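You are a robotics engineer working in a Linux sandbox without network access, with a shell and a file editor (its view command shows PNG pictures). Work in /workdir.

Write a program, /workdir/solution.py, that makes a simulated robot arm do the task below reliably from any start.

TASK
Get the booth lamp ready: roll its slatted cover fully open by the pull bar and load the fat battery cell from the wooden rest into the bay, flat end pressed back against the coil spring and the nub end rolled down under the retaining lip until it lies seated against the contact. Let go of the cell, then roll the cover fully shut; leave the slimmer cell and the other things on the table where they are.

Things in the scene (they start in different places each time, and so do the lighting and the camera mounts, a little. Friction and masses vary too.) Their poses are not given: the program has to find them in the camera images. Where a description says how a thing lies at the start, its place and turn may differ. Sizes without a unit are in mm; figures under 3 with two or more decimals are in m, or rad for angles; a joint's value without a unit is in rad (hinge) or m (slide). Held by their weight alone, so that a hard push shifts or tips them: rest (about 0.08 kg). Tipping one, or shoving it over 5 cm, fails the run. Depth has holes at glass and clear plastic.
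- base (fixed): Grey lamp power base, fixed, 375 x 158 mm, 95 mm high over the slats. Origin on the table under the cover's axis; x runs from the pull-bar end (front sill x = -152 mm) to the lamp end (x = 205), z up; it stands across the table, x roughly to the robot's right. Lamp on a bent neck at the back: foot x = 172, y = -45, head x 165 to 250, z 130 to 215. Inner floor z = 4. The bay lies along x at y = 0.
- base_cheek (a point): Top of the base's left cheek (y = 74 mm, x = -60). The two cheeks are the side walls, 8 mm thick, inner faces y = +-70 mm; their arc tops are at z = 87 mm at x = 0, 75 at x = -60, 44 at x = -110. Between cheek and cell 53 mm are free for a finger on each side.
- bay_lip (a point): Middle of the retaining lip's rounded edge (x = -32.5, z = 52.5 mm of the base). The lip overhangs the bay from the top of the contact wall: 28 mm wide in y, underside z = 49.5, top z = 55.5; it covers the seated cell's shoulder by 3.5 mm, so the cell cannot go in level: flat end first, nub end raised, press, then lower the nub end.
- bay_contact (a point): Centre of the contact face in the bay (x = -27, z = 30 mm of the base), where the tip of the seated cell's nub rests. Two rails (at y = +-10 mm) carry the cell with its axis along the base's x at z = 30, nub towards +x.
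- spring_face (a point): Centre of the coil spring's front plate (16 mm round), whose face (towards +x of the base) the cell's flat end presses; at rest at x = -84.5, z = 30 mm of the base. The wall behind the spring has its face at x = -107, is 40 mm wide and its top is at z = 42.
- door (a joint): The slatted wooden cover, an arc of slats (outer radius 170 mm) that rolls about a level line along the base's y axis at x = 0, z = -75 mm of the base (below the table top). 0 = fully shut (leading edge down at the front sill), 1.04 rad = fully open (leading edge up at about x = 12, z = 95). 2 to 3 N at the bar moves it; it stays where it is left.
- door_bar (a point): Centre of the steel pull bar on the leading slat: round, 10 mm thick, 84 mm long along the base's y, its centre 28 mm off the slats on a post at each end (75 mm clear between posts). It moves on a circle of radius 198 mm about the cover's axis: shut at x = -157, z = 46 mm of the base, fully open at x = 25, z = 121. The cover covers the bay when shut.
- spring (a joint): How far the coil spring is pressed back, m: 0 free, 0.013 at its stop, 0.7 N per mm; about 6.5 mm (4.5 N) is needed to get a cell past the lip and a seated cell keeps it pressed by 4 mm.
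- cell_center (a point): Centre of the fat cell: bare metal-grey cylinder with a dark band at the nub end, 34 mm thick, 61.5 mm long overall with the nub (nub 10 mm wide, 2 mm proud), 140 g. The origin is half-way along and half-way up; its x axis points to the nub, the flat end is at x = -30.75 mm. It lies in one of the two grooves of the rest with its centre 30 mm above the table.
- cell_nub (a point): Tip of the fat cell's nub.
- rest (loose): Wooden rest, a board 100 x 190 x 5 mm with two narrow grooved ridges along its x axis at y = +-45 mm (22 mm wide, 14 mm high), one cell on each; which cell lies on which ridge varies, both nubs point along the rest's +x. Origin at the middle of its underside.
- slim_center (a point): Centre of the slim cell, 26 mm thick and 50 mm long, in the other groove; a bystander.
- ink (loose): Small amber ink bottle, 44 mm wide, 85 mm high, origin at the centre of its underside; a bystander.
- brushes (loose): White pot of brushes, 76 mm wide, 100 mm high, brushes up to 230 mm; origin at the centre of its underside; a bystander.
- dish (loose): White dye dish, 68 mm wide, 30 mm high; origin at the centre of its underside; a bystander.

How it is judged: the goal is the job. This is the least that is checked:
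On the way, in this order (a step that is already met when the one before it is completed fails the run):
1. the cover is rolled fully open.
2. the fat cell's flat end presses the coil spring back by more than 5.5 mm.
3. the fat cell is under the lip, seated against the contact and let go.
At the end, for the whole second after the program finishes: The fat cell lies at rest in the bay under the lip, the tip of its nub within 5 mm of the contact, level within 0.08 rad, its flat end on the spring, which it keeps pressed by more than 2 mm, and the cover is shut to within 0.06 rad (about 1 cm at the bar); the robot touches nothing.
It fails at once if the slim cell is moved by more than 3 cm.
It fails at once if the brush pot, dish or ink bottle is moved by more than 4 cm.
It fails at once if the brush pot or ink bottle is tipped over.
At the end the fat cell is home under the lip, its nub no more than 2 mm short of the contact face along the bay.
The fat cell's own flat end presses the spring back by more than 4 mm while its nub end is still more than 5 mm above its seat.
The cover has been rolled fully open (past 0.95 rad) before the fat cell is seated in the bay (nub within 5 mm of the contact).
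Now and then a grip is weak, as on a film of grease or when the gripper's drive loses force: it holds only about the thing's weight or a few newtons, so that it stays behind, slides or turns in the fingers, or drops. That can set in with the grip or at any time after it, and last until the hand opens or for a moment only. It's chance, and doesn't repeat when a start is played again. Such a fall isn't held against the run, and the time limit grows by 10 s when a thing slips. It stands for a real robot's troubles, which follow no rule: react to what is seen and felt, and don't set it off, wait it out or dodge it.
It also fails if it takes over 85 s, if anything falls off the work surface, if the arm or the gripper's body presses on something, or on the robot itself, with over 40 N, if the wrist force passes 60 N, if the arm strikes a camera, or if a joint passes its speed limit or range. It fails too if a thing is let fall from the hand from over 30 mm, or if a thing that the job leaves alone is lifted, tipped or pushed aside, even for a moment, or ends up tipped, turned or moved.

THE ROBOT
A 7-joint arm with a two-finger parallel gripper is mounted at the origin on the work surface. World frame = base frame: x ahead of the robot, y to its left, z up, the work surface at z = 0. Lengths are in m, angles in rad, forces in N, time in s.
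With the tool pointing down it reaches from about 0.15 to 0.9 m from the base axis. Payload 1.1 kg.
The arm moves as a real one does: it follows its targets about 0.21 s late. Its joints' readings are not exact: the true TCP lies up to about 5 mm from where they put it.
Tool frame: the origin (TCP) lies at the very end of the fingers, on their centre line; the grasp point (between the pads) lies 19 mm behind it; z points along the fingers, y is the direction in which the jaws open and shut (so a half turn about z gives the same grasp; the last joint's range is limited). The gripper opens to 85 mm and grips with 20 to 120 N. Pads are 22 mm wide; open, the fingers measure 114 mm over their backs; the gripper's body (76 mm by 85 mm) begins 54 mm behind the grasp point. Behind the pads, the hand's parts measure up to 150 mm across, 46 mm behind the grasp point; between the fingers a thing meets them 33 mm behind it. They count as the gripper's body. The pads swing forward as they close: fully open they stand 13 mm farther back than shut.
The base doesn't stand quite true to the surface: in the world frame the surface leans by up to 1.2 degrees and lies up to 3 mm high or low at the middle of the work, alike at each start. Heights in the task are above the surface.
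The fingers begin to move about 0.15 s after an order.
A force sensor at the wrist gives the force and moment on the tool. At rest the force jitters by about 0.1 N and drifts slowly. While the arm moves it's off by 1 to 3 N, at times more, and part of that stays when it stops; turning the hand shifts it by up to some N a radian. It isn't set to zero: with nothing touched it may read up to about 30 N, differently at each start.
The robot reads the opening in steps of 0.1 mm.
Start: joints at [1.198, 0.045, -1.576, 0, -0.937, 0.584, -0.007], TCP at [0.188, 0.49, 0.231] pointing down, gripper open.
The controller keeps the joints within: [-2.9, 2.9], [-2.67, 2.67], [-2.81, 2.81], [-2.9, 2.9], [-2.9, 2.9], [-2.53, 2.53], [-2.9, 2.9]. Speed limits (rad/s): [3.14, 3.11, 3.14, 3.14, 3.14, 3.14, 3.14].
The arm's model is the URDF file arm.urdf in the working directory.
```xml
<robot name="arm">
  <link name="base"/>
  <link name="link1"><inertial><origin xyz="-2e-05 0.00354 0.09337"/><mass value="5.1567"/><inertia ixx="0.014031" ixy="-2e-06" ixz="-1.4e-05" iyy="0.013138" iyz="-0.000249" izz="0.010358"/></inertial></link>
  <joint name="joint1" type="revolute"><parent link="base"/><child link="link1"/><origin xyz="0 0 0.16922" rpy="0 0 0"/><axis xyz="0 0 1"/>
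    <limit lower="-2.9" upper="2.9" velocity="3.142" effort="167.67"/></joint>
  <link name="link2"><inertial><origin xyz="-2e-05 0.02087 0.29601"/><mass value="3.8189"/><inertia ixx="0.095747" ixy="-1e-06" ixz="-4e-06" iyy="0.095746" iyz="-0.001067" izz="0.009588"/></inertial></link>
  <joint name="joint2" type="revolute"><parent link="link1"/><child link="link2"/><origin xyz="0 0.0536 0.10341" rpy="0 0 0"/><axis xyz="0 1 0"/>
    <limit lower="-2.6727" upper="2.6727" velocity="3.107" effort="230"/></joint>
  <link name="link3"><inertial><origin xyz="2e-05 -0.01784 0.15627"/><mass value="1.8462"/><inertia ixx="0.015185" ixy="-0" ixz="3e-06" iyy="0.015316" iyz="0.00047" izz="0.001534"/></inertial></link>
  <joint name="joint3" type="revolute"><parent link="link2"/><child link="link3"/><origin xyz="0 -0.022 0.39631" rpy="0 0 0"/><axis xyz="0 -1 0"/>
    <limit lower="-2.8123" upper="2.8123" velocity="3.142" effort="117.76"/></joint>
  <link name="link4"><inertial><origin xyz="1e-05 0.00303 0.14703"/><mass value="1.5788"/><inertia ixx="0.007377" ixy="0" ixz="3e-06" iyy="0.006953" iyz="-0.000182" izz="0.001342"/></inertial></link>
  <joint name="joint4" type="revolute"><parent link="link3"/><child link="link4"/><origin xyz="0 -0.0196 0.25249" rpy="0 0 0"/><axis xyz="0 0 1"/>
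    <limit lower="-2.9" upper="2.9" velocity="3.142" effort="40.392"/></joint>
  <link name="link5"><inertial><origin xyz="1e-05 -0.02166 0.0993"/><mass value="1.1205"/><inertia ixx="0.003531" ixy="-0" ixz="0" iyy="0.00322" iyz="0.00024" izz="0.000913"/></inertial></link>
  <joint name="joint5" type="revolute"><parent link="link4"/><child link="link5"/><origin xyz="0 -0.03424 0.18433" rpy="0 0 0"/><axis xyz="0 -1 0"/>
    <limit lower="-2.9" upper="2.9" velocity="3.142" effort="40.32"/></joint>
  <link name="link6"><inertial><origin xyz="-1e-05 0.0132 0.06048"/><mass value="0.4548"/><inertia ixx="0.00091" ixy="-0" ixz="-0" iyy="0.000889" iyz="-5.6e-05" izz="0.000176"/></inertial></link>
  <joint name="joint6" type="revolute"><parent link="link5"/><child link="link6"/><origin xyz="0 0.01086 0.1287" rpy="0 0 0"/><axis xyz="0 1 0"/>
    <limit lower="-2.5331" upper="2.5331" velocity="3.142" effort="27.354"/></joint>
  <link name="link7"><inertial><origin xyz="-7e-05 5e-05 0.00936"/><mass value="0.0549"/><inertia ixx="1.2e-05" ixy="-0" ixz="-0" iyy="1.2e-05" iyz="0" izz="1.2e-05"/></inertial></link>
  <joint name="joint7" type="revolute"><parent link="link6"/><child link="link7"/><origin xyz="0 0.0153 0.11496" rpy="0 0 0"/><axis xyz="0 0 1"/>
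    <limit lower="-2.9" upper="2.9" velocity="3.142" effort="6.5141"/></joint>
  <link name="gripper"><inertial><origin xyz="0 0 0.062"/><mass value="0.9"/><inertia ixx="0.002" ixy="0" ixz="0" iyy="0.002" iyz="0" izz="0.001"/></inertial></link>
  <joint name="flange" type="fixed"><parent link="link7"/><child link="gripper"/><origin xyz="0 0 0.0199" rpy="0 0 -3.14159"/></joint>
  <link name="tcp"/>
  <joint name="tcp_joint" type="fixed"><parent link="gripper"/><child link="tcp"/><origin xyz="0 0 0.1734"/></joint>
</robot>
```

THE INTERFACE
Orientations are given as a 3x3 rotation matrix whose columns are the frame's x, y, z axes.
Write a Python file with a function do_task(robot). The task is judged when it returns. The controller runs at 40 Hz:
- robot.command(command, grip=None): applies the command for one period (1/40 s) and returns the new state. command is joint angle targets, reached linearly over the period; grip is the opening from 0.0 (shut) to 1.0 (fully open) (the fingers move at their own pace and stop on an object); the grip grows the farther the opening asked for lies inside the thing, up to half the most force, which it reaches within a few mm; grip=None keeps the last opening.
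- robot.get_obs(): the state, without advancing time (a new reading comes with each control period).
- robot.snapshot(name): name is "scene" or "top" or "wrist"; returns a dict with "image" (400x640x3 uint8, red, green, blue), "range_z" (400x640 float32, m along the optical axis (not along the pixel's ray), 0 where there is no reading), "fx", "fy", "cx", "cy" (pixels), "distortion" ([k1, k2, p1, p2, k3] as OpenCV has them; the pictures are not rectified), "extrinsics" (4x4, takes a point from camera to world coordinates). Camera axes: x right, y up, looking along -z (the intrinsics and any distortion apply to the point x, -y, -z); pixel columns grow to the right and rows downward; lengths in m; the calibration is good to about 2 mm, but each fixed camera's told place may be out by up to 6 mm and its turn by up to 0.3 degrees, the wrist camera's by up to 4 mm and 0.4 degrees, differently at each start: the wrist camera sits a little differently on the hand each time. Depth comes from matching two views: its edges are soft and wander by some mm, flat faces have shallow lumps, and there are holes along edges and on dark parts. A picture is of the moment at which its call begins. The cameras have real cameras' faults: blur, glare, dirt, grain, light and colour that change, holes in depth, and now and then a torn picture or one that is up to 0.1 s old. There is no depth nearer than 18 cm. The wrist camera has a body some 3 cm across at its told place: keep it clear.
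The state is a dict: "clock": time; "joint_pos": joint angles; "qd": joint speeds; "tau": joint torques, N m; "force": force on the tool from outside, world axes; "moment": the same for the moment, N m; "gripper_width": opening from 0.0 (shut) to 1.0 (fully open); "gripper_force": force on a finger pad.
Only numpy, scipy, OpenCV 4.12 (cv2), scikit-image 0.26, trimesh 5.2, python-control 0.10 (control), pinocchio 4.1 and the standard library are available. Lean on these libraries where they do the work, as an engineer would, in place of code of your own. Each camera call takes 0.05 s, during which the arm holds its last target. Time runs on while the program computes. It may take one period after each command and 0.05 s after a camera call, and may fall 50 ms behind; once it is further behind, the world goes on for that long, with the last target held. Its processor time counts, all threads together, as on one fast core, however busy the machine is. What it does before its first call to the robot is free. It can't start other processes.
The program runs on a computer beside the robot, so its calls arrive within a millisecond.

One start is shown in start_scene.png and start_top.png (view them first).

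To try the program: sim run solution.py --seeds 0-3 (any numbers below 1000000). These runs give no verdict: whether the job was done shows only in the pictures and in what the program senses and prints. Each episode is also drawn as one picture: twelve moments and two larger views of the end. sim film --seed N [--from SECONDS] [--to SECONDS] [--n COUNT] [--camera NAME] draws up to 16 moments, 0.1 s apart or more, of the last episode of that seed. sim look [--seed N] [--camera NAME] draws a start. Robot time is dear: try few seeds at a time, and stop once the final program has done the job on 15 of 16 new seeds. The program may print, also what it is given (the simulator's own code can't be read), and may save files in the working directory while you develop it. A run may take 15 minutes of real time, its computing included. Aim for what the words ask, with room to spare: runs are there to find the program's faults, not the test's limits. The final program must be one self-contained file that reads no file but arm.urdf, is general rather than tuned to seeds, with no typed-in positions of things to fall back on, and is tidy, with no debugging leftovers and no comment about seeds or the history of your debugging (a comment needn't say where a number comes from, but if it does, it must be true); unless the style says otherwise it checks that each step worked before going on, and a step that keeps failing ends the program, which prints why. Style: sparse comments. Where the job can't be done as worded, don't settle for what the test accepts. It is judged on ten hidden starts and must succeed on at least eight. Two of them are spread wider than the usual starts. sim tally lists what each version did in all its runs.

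View /workdir/start_scene.png

View /workdir/start_top.png

```bash
cd /workdir; ls -la; cat arm.urdf | head -50; sim --help; sim run --help; sim film --help; sim look --help; nproc; which python python3
```

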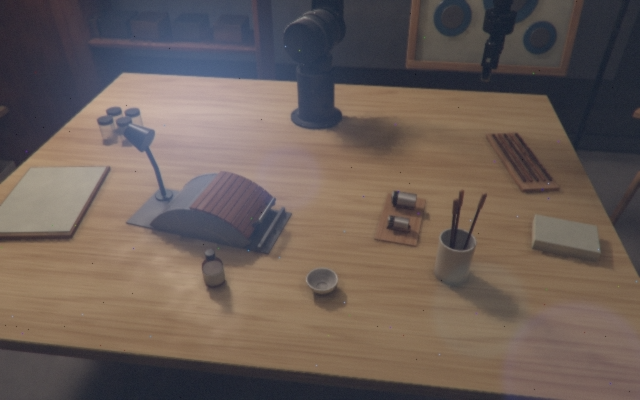

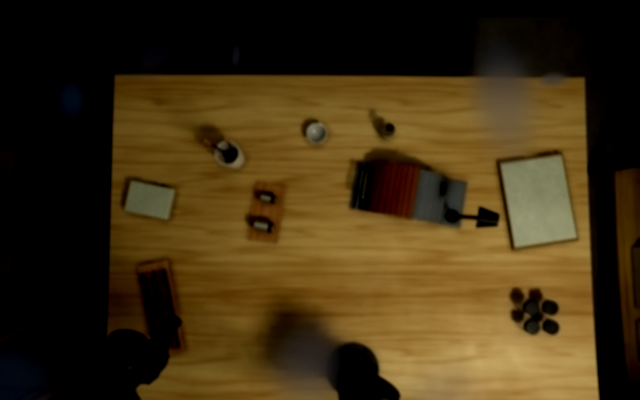

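```text
total 480
drwxr-xr-x  3 agent agent   4096 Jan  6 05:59 .
drwxr-xr-x 23 root  root    4096 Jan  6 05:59 ..
-rw-r--r--  1 agent agent   3468 Jan  1  1970 arm.urdf
drwxr-xr-x  2 agent agent   4096 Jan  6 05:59 pics
-rw-r--r--  1 agent agent 297061 Jan  1  1970 start_scene.png
-rw-r--r--  1 agent agent 175958 Jan  1  1970 start_top.png
<robot name="arm">
  <link name="base"/>
  <link name="link1"><inertial><origin xyz="-2e-05 0.00354 0.09337"/><mass value="5.1567"/><inertia ixx="0.014031" ixy="-2e-06" ixz="-1.4e-05" iyy="0.013138" iyz="-0.000249" izz="0.010358"/></inertial></link>
  <joint name="joint1" type="revolute"><parent link="base"/><child link="link1"/><origin xyz="0 0 0.16922" rpy="0 0 0"/><axis xyz="0 0 1"/>
    <limit lower="-2.9" upper="2.9" velocity="3.142" effort="167.67"/></joint>
  <link name="link2"><inertial><origin xyz="-2e-05 0.02087 0.29601"/><mass value="3.8189"/><inertia ixx="0.095747" ixy="-1e-06" ixz="-4e-06" iyy="0.095746" iyz="-0.001067" izz="0.009588"/></inertial></link>
  <joint name="joint2" type="revolute"><parent link="link1"/><child link="link2"/><origin xyz="0 0.0536 0.10341" rpy="0 0 0"/><axis xyz="0 1 0"/>
    <limit lower="-2.6727" upper="2.6727" velocity="3.107" effort="230"/></joint>
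  <link name="link3"><inertial><origin xyz="2e-05 -0.01784 0.15627"/><mass value="1.8462"/><inertia ixx="0.015185" ixy="-0" ixz="3e-06" iyy="0.015316" iyz="0.00047" izz="0.001534"/></inertial></link>
  <joint name="joint3" type="revolute"><parent link="link2"/><child link="link3"/><origin xyz="0 -0.022 0.39631" rpy="0 0 0"/><axis xyz="0 -1 0"/>
    <limit lower="-2.8123" upper="2.8123" velocity="3.142" effort="117.76"/></joint>
  <link name="link4"><inertial><origin xyz="1e-05 0.00303 0.14703"/><mass value="1.5788"/><inertia ixx="0.007377" ixy="0" ixz="3e-06" iyy="0.006953" iyz="-0.000182" izz="0.001342"/></inertial></link>
  <joint name="joint4" type="revolute"><parent link="link3"/><child link="link4"/><origin xyz="0 -0.0196 0.25249" rpy="0 0 0"/><axis xyz="0 0 1"/>
    <limit lower="-2.9" upper="2.9" velocity="3.142" effort="40.392"/></joint>
  <link name="link5"><inertial><origin xyz="1e-05 -0.02166 0.0993"/><mass value="1.1205"/><inertia ixx="0.003531" ixy="-0" ixz="0" iyy="0.00322" iyz="0.00024" izz="0.000913"/></inertial></link>
  <joint name="joint5" type="revolute"><parent link="link4"/><child link="link5"/><origin xyz="0 -0.03424 0.18433" rpy="0 0 0"/><axis xyz="0 -1 0"/>
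    <limit lower="-2.9" upper="2.9" velocity="3.142" effort="40.32"/></joint>
  <link name="link6"><inertial><origin xyz="-1e-05 0.0132 0.06048"/><mass value="0.4548"/><inertia ixx="0.00091" ixy="-0" ixz="-0" iyy="0.000889" iyz="-5.6e-05" izz="0.000176"/></inertial></link>
  <joint name="joint6" type="revolute"><parent link="link5"/><child link="link6"/><origin xyz="0 0.01086 0.1287" rpy="0 0 0"/><axis xyz="0 1 0"/>
    <limit lower="-2.5331" upper="2.5331" velocity="3.142" effort="27.354"/></joint>
  <link name="link7"><inertial><origin xyz="-7e-05 5e-05 0.00936"/><mass value="0.0549"/><inertia ixx="1.2e-05" ixy="-0" ixz="-0" iyy="1.2e-05" iyz="0" izz="1.2e-05"/></inertial></link>
  <joint name="joint7" type="revolute"><parent link="link6"/><child link="link7"/><origin xyz="0 0.0153 0.11496" rpy="0 0 0"/><axis xyz="0 0 1"/>
    <limit lower="-2.9" upper="2.9" velocity="3.142" effort="6.5141"/></joint>
  <link name="gripper"><inertial><origin xyz="0 0 0.062"/><mass value="0.9"/><inertia ixx="0.002" ixy="0" ixz="0" iyy="0.002" iyz="0" izz="0.001"/></inertial></link>
  <joint name="flange" type="fixed"><parent link="link7"/><child link="gripper"/><origin xyz="0 0 0.0199" rpy="0 0 -3.14159"/></joint>
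  <link name="tcp"/>
  <joint name="tcp_joint" type="fixed"><parent link="gripper"/><child link="tcp"/><origin xyz="0 0 0.1734"/></joint>
</robot>usage: sim [-h] {run,look,film,tally} ...

positional arguments:
  {run,look,film,tally}

options:
  -h, --help            show this help message and exit
usage: sim run [-h] [--seeds SEEDS] [--film] program

positional arguments:
  program

options:
  -h, --help     show this help message and exit
  --seeds SEEDS
  --film
usage: sim film [-h] [--seed SEED] [--from START] [--to STOP] [--n N]
                [--camera CAMERA]

options:
  -h, --help       show this help message and exit
  --seed SEED
  --from START
  --to STOP
  --n N
  --camera CAMERA
usage: sim look [-h] [--seed SEED] [--camera CAMERA]

options:
  -h, --help       show this help message and exit
  --seed SEED
  --camera CAMERA
4
/bin/python
/bin/python3
```

```bash
cd /workdir; mkdir -p dev data; cat > dev/grab.py <<'E'
import numpy as np, pickle, time
def do_task(robot):
    o=robot.get_obs(); print(o)
    d={n:robot.snapshot(n) for n in ("scene","top","wrist")}
    d['obs']=o
    for n in ("scene","top","wrist"):
        print(n,{k:v for k,v in d[n].items() if k not in('image','range_z')})
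    pickle.dump(d,open('data/g_%d.pkl'%(time.time()*1000),'wb'))
E
time sim run dev/grab.py --seeds 0-3; ls data pics; sim tally
```

```text
seed 0: ran (1.45 s)
  peaks (forces smoothed over 0.04 s; joint_speed as a share of its limit): {'wrist_N': 0.05, 'joint_speed': 0.0}
  printed:
    {'clock': 0.0, 'joint_pos': array([ 1.19747423e+00,  4.51896641e-02, -1.57647812e+00,  8.40171800e-05,
           -9.36932519e-01,  5.84342937e-01, -7.45919189e-03]), 'qd': array([-7.79197834e-04, -2.93503184e-04, -7.64885832e-04, -2.55992807e-04,
            5.88386062e-04,  1.36256357e-03,  6.97006350e-06]), 'tau': array([ 1.80248896e-01, -2.95087951e+01,  2.68283555e+01, -6.78079973e-01,
            1.52666972e+00,  7.29823081e-03,  6.68744342e-03]), 'force': array([  6.59976999,  12.89544651, -21.61331217]), 'moment': array([ 0.31543935, -0.39077467, -0.13838779]), 'gripper_force': 0.0, 'gripper_width': 0.999718969555035}
    scene {'fx': 507.7777777777778, 'fy': 507.7777777777778, 'cx': 325.94444444444446, 'cy': 210.83333333333331, 'distortion': array([-0.0038,  0.    ,  0.    ,  0.    ,  0.    ]), 'extrinsics': array([[-0.10737443, -0.61632596,  0.78013656,  1.51891922],
           [ 0.99418476, -0.07303917,  0.07913242,  0.20827089],
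           [ 0.00820916,  0.78409668,  0.62058441,  0.79767709],
           [ 0.        ,  0.        ,  0.        ,  1.        ]])}
    top {'fx': 354.90000000000003, 'fy': 354.90000000000003, 'cx': 319.5, 'cy': 199.5, 'distortion': array([-0.05,  0.06,  0.  ,  0.  ,  0.  ]), 'extrinsics': array([[ 0.0111338 ,  0.99727861, -0.0728795 ,  0.47718596],
           [-0.99993457,  0.01091274, -0.00343072,  0.11016659],
           [-0.00262607,  0.07291293,  0.99733485,  1.1871866 ],
           [ 0.        ,  0.        ,  0.        ,  1.        ]])}
    wrist {'fx': 224.26666666666665, 'fy': 239.9, 'cx': 307.56666666666666, 'cy': 193.96666666666667, 'distortion': array([0., 0., 0., 0., 0.]), 'extrinsics': array([[ 9.34260147e-01,  3.41047871e-01,  1.04136100e-01,
             2.19219243e-01],
           [-3.56591873e-01,  8.93155386e-01,  2.74072422e-01,
             5.57273374e-01],
           [ 4.62097750e-04, -2.93189028e-01,  9.56054381e-01,
             3.72669343e-01],
           [ 0.00000000e+00,  0.00000000e+00,  0.00000000e+00,
             1.00000000e+00]])}
seed 1: ran (1.45 s)
  peaks (forces smoothed over 0.04 s; joint_speed as a share of its limit): {'wrist_N': 0.05, 'joint_speed': 0.0}
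  printed:
    {'clock': 0.0, 'joint_pos': array([ 1.19750041e+00,  4.52136543e-02, -1.57651462e+00,  5.79605649e-05,
           -9.36925124e-01,  5.84412178e-01, -7.51093315e-03]), 'qd': array([-6.65973787e-04, -5.95464266e-06,  7.12341774e-04,  4.13835106e-04,
            6.85578347e-04,  7.74842372e-04,  2.28796610e-04]), 'tau': array([ 1.81222740e-01, -2.95015488e+01,  2.68318391e+01, -6.69454037e-01,
            1.53312465e+00,  1.00813262e-02,  6.57398551e-03]), 'force': array([  1.9785535 , -12.14338738,  -5.5692318 ]), 'moment': array([-0.13291779,  0.03941189, -0.14641761]), 'gripper_force': 0.0, 'gripper_width': 0.999718969555035}
    scene {'fx': 507.7777777777778, 'fy': 507.7777777777778, 'cx': 325.94444444444446, 'cy': 210.83333333333331, 'distortion': array([-0.0038,  0.    ,  0.    ,  0.    ,  0.    ]), 'extrinsics': array([[-0.11807096, -0.63847547,  0.7605316 ,  1.50306666],
           [ 0.99289374, -0.06443488,  0.10005084,  0.2290183 ],
           [-0.01487525,  0.76694016,  0.64154619,  0.79801065],
           [ 0.        ,  0.        ,  0.        ,  1.        ]])}
    top {'fx': 354.90000000000003, 'fy': 354.90000000000003, 'cx': 319.5, 'cy': 199.5, 'distortion': array([-0.05,  0.06,  0.  ,  0.  ,  0.  ]), 'extrinsics': array([[ 0.01410783,  0.9970488 , -0.07546292,  0.47670493],
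           [-0.99962765,  0.01582668,  0.02222807,  0.13087321],
           [ 0.0233568 ,  0.07512124,  0.99690083,  1.16910442],
           [ 0.        ,  0.        ,  0.        ,  1.        ]])}
    wrist {'fx': 224.26666666666665, 'fy': 239.9, 'cx': 307.56666666666666, 'cy': 193.96666666666667, 'distortion': array([0., 0., 0., 0., 0.]), 'extrinsics': array([[ 9.34260205e-01,  3.41047754e-01,  1.04135959e-01,
             2.19217568e-01],
           [-3.56591720e-01,  8.93155509e-01,  2.74072222e-01,
             5.57274043e-01],
           [ 4.62110010e-04, -2.93188791e-01,  9.56054454e-01,
             3.72664558e-01],
           [ 0.00000000e+00,  0.00000000e+00,  0.00000000e+00,
             1.00000000e+00]])}
seed 2: ran (1.45 s)
  peaks (forces smoothed over 0.04 s; joint_speed as a share of its limit): {'wrist_N': 0.05, 'joint_speed': 0.0}
  printed:
    {'clock': 0.0, 'joint_pos': array([ 1.19753565e+00,  4.52145503e-02, -1.57649779e+00,  8.15760775e-05,
           -9.36953604e-01,  5.84433179e-01, -7.49348758e-03]), 'qd': array([ 4.77743991e-04,  3.02973146e-04,  3.40369240e-04, -8.20466223e-04,
            5.89996153e-04,  3.79769680e-04, -1.05451196e-05]), 'tau': array([ 1.80118170e-01, -2.95082001e+01,  2.68210089e+01, -6.78159013e-01,
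            1.52865493e+00,  7.79002837e-03, -1.15059954e-03]), 'force': array([ -0.49156411,  -4.75089236, -18.50798328]), 'moment': array([ 0.16363198,  0.25377579, -0.07054476]), 'gripper_force': 0.0, 'gripper_width': 0.999718969555035}
    scene {'fx': 507.7777777777778, 'fy': 507.7777777777778, 'cx': 325.94444444444446, 'cy': 210.83333333333331, 'distortion': array([-0.0038,  0.    ,  0.    ,  0.    ,  0.    ]), 'extrinsics': array([[-0.12623056, -0.61661837,  0.77707633,  1.4914894 ],
           [ 0.99186462, -0.0914383 ,  0.08856413,  0.23451836],
           [ 0.01644427,  0.78193403,  0.62314426,  0.79200571],
           [ 0.        ,  0.        ,  0.        ,  1.        ]])}
    top {'fx': 354.90000000000003, 'fy': 354.90000000000003, 'cx': 319.5, 'cy': 199.5, 'distortion': array([-0.05,  0.06,  0.  ,  0.  ,  0.  ]), 'extrinsics': array([[ 2.65368682e-03,  9.97673727e-01, -6.81182247e-02,
             4.74513192e-01],
           [-9.99468814e-01,  4.33528209e-04, -3.25868374e-02,
             1.02212480e-01],
           [-3.24815003e-02,  6.81685166e-02,  9.97144927e-01,
             1.17028274e+00],
           [ 0.00000000e+00,  0.00000000e+00,  0.00000000e+00,
             1.00000000e+00]])}
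    wrist {'fx': 224.26666666666665, 'fy': 239.9, 'cx': 307.56666666666666, 'cy': 193.96666666666667, 'distortion': array([0., 0., 0., 0., 0.]), 'extrinsics': array([[ 9.34260147e-01,  3.41047871e-01,  1.04136100e-01,
             2.19219972e-01],
           [-3.56591873e-01,  8.93155386e-01,  2.74072422e-01,
             5.57277983e-01],
           [ 4.62097750e-04, -2.93189028e-01,  9.56054381e-01,
             3.72659966e-01],
           [ 0.00000000e+00,  0.00000000e+00,  0.00000000e+00,
             1.00000000e+00]])}
seed 3: ran (1.45 s)
  peaks (forces smoothed over 0.04 s; joint_speed as a share of its limit): {'wrist_N': 0.05, 'joint_speed': 0.0}
  printed:
    {'clock': 0.0, 'joint_pos': array([ 1.19751026e+00,  4.52098402e-02, -1.57652393e+00,  7.86012146e-05,
           -9.36889892e-01,  5.84398385e-01, -7.48523314e-03]), 'qd': array([ 7.35812575e-05,  4.55786237e-04, -2.76440699e-04, -6.40189794e-04,
            2.14873482e-04, -2.83991743e-04, -1.11517001e-04]), 'tau': array([ 1.87475075e-01, -2.95051057e+01,  2.68247921e+01, -6.84776737e-01,
            1.52846654e+00,  1.19959755e-02,  8.08632391e-03]), 'force': array([ 6.04105168, -0.11160412,  0.39361498]), 'moment': array([-0.00056844, -0.0814558 , -0.04666989]), 'gripper_force': 0.0, 'gripper_width': 0.999718969555035}
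    scene {'fx': 507.7777777777778, 'fy': 507.7777777777778, 'cx': 325.94444444444446, 'cy': 210.83333333333331, 'distortion': array([-0.0038,  0.    ,  0.    ,  0.    ,  0.    ]), 'extrinsics': array([[-0.13544892, -0.60915075,  0.78140192,  1.50848998],
           [ 0.99077849, -0.08056875,  0.10893416,  0.23430698],
           [-0.00340075,  0.78895123,  0.61444641,  0.79283641],
           [ 0.        ,  0.        ,  0.        ,  1.        ]])}
    top {'fx': 354.90000000000003, 'fy': 354.90000000000003, 'cx': 319.5, 'cy': 199.5, 'distortion': array([-0.05,  0.06,  0.  ,  0.  ,  0.  ]), 'extrinsics': array([[ 0.01500681,  0.99935394, -0.03265717,  0.50312736],
           [-0.99986081,  0.01476026, -0.00777767,  0.09864137],
           [-0.00729061,  0.03276934,  0.99943635,  1.20344004],
           [ 0.        ,  0.        ,  0.        ,  1.        ]])}
    wrist {'fx': 224.26666666666665, 'fy': 239.9, 'cx': 307.56666666666666, 'cy': 193.96666666666667, 'distortion': array([0., 0., 0., 0., 0.]), 'extrinsics': array([[ 9.34260147e-01,  3.41047871e-01,  1.04136100e-01,
             2.19219929e-01],
           [-3.56591873e-01,  8.93155386e-01,  2.74072422e-01,
             5.57275357e-01],
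           [ 4.62097750e-04, -2.93189028e-01,  9.56054381e-01,
             3.72666043e-01],
           [ 0.00000000e+00,  0.00000000e+00,  0.00000000e+00,
             1.00000000e+00]])}
4 run
data:
g_1799215219857.pkl
g_1799215220317.pkl
g_1799215220336.pkl
g_1799215220578.pkl

pics:
version 1, dev/grab.py: 4 runs, on seeds 0-3; peak wrist force 0 N, highest fall 0 mm, largest shift of a thing to be left alone 0 mm
The program as it stands hasn't run.

real	0m16.265s
user	0m0.043s
sys	0m0.008s
```

```bash
cd /workdir; cat > dev/v.py <<'E'
import numpy as np, pickle, glob, cv2
def cloud(s):
    h,w=s['range_z'].shape
    uv=np.stack(np.meshgrid(np.arange(w),np.arange(h)),-1).reshape(-1,1,2).astype(np.float32)
    K=np.array([[s['fx'],0,s['cx']],[0,s['fy'],s['cy']],[0,0,1]])
    n=cv2.undistortPoints(uv,K,s['distortion']).reshape(h,w,2)
    z=s['range_z']
    P=np.stack([n[...,0]*z,-n[...,1]*z,-z],-1)
    T=s['extrinsics']
    return P@T[:3,:3].T+T[:3,3], z>0
if __name__=='__main__':
  rows=[]
  for f in sorted(glob.glob('data/g_*.pkl')):
    d=pickle.load(open(f,'rb'))
    r=[]
    for n in('scene','top'):
        P,ok=cloud(d[n])
        c=cv2.applyColorMap(np.clip((P[...,2]+.02)/.14*255,0,255).astype(np.uint8),cv2.COLORMAP_TURBO);c[~ok]=0
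        r+= [d[n]['image'][...,::-1],c]
    rows.append(np.hstack(r))
  cv2.imwrite('pics/a.png',np.vstack([r[:,:1280] for r in rows]))
  cv2.imwrite('pics/b.png',np.vstack([r[:,1280:] for r in rows]))
  cv2.imwrite('pics/c.png',d['wrist']['image'][...,::-1])
E
python dev/v.py
```

View /workdir/pics/a.png

View /workdir/pics/b.png

View /workdir/pics/c.png

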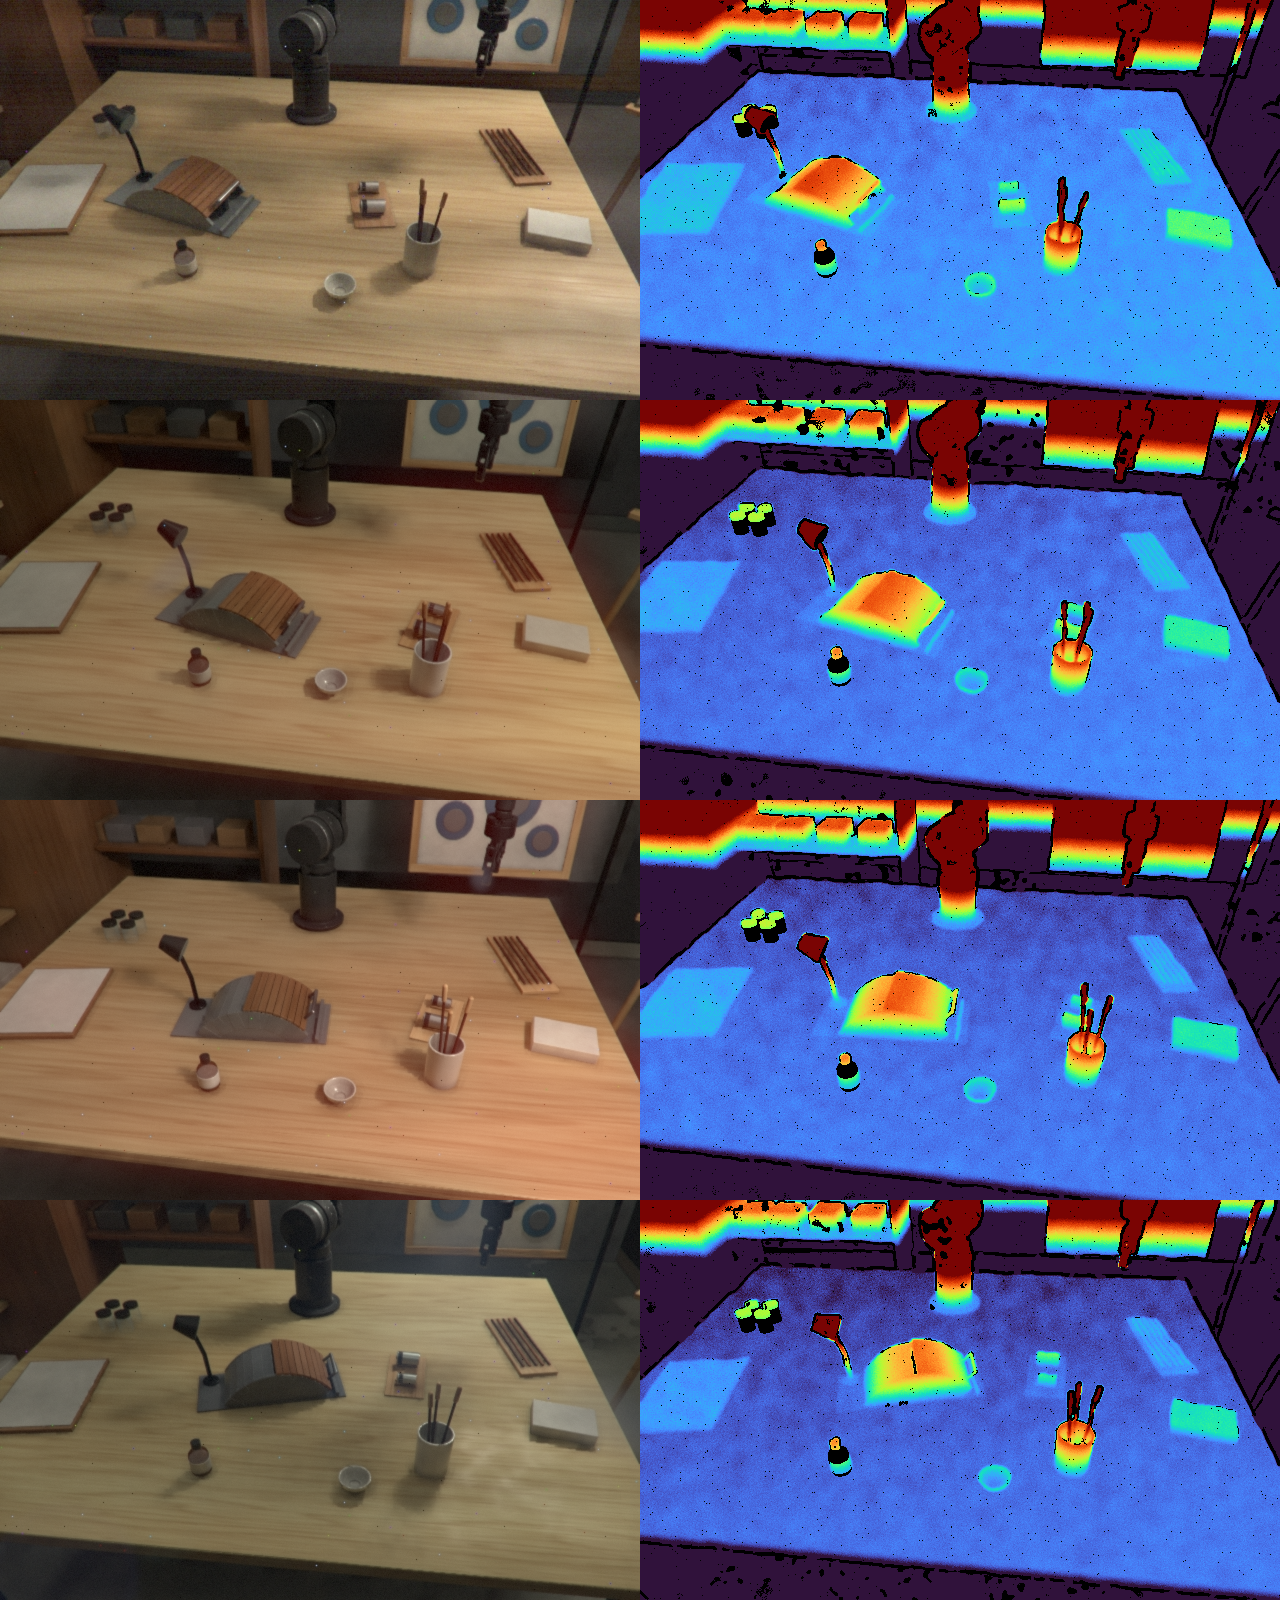

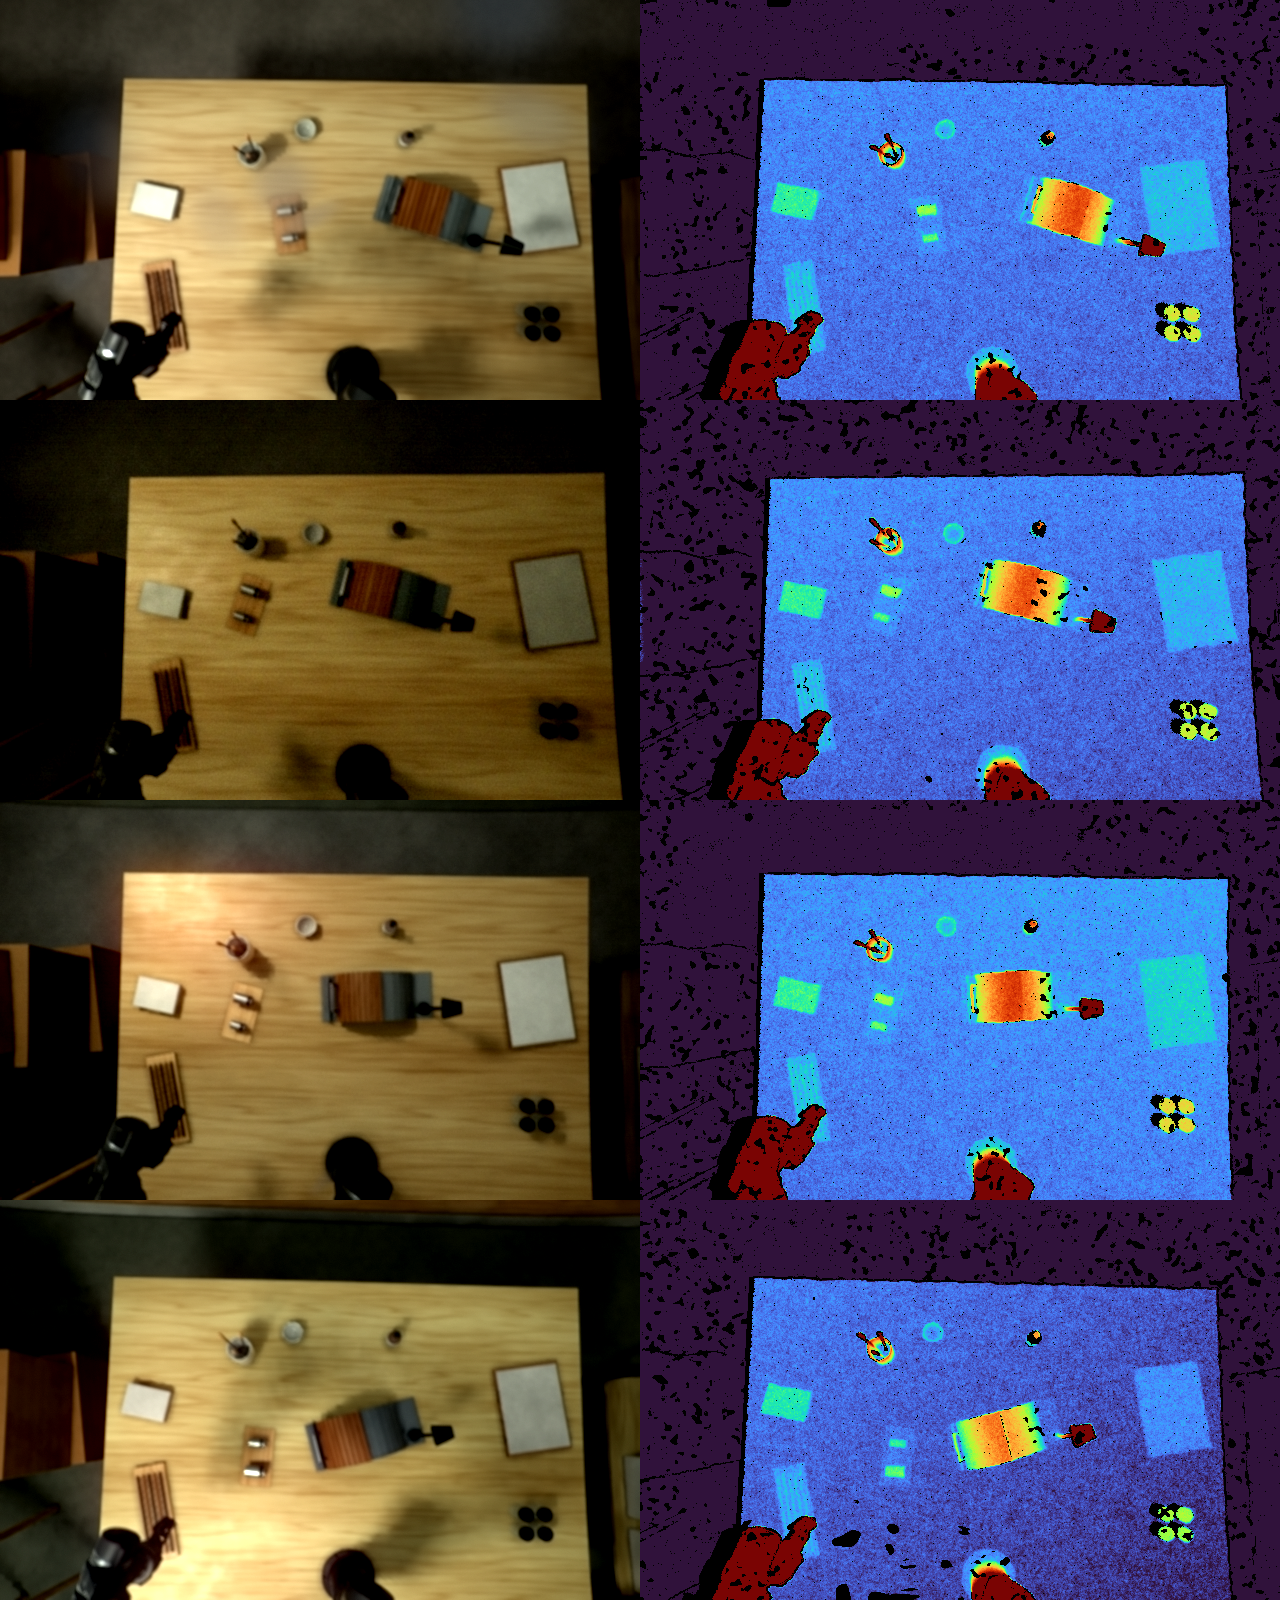

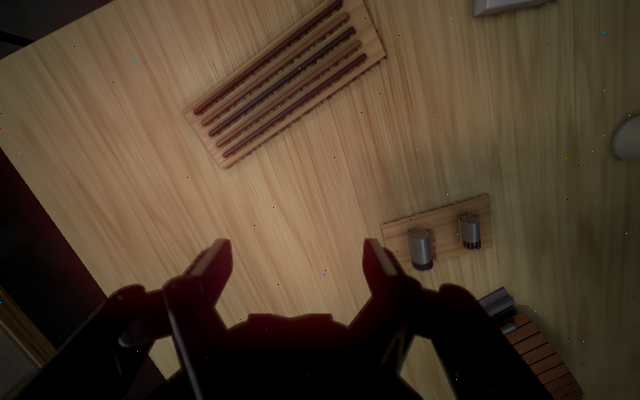

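```bash
cd /workdir; cat > dev/k.py <<'E'
import numpy as np, pinocchio as pin, pickle, glob, cv2,sys
sys.path.insert(0,'dev')
from v import cloud
np.set_printoptions(precision=4,suppress=True)
m=pin.buildModelFromUrdf('arm.urdf');D=m.createData();f=m.getFrameId('tcp')
for fn in sorted(glob.glob('data/g_*.pkl')):
    d=pickle.load(open(fn,'rb'))
    pin.framesForwardKinematics(m,D,d['obs']['joint_pos']);T=D.oMf[f].homogeneous
    print(T,'\n',np.linalg.inv(T)@d['wrist']['extrinsics'])
    for n in('top','scene','wrist'):
        P,ok=cloud(d[n]);p=P[ok];p=p[(abs(p[:,2])<.03)&(p[:,0]>.1)&(p[:,0]<.8)&(abs(p[:,1])<.6)]
        k=np.ones(len(p),bool)
        for t in(.015,.008,.005,.005):
            A=np.c_[p[:,0]-.5,p[:,1],np.ones(len(p))];c=np.linalg.lstsq(A[k],p[k,2],rcond=None)[0];r=p[:,2]-A@c;k=abs(r)<t
        print(n,c,r[k].std())
ims=[pickle.load(open(fn,'rb'))['wrist']['image'][200:340,160:460,::-1] for fn in sorted(glob.glob('data/g_*.pkl'))]
ims=[cv2.resize(((i/255.)**.6*255).astype(np.uint8),None,fx=3,fy=3,interpolation=cv2.INTER_CUBIC) for i in ims]
cv2.imwrite('pics/a.png',np.vstack([np.hstack(ims[:2]),np.hstack(ims[2:])]))
E
python dev/k.py
```

View /workdir/pics/a.png

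```text
[[ 0.3578  0.9338 -0.0006  0.1876]
 [ 0.9338 -0.3578 -0.0012  0.4899]
 [-0.0013 -0.0001 -1.      0.2306]
 [ 0.      0.      0.      1.    ]] 
 [[ 0.0013  0.9564  0.2919  0.074 ]
 [ 1.     -0.001  -0.0009  0.0054]
 [-0.0006  0.2919 -0.9564 -0.1421]
 [ 0.      0.      0.      1.    ]]
top [0.0067 0.0007 0.0011] 0.002522749600848757
scene [0.0075 0.0052 0.0042] 0.0019267925154233952
wrist [-0.0032  0.0008 -0.0071] 0.001463799613714913
[[ 0.3577  0.9338 -0.0006  0.1876]
 [ 0.9338 -0.3577 -0.0014  0.4899]
 [-0.0015 -0.0001 -1.      0.2306]
 [ 0.      0.      0.      1.    ]] 
 [[ 0.0012  0.9565  0.2917  0.074 ]
 [ 1.     -0.0009 -0.0009  0.0054]
 [-0.0006  0.2917 -0.9565 -0.1422]
 [ 0.      0.      0.      1.    ]]
top [0.0096 0.0031 0.    ] 0.002504121441548979
scene [ 0.0068  0.0052 -0.0016] 0.0019160491201590144
wrist [ 0.0066 -0.001  -0.0037] 0.0015263259801789224
[[ 0.3577  0.9338 -0.0006  0.1876]
 [ 0.9338 -0.3577 -0.0013  0.4899]
 [-0.0014 -0.0001 -1.      0.2306]
 [ 0.      0.      0.      1.    ]] 
 [[ 0.0012  0.9565  0.2918  0.074 ]
 [ 1.     -0.001  -0.0009  0.0054]
 [-0.0006  0.2918 -0.9565 -0.1422]
 [ 0.      0.      0.      1.    ]]
top [ 0.0077 -0.0027  0.005 ] 0.002549002418249156
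scene [ 0.0099  0.0001 -0.0027] 0.0019286257918731636
wrist [-0.0005 -0.0008 -0.0042] 0.0015140742483669503
[[ 0.3577  0.9338 -0.0006  0.1876]
 [ 0.9338 -0.3577 -0.0014  0.4899]
 [-0.0015 -0.0001 -1.      0.2306]
 [ 0.      0.      0.      1.    ]] 
 [[ 0.0012  0.9565  0.2918  0.074 ]
 [ 1.     -0.001  -0.0009  0.0054]
 [-0.0005  0.2918 -0.9565 -0.1422]
 [ 0.      0.      0.      1.    ]]
top [ 0.0088  0.006  -0.0062] 0.0025154881270512343
scene [ 0.011   0.0033 -0.0055] 0.001951321338961644
wrist [ 0.0002 -0.0006 -0.0044] 0.00142242547709551
```

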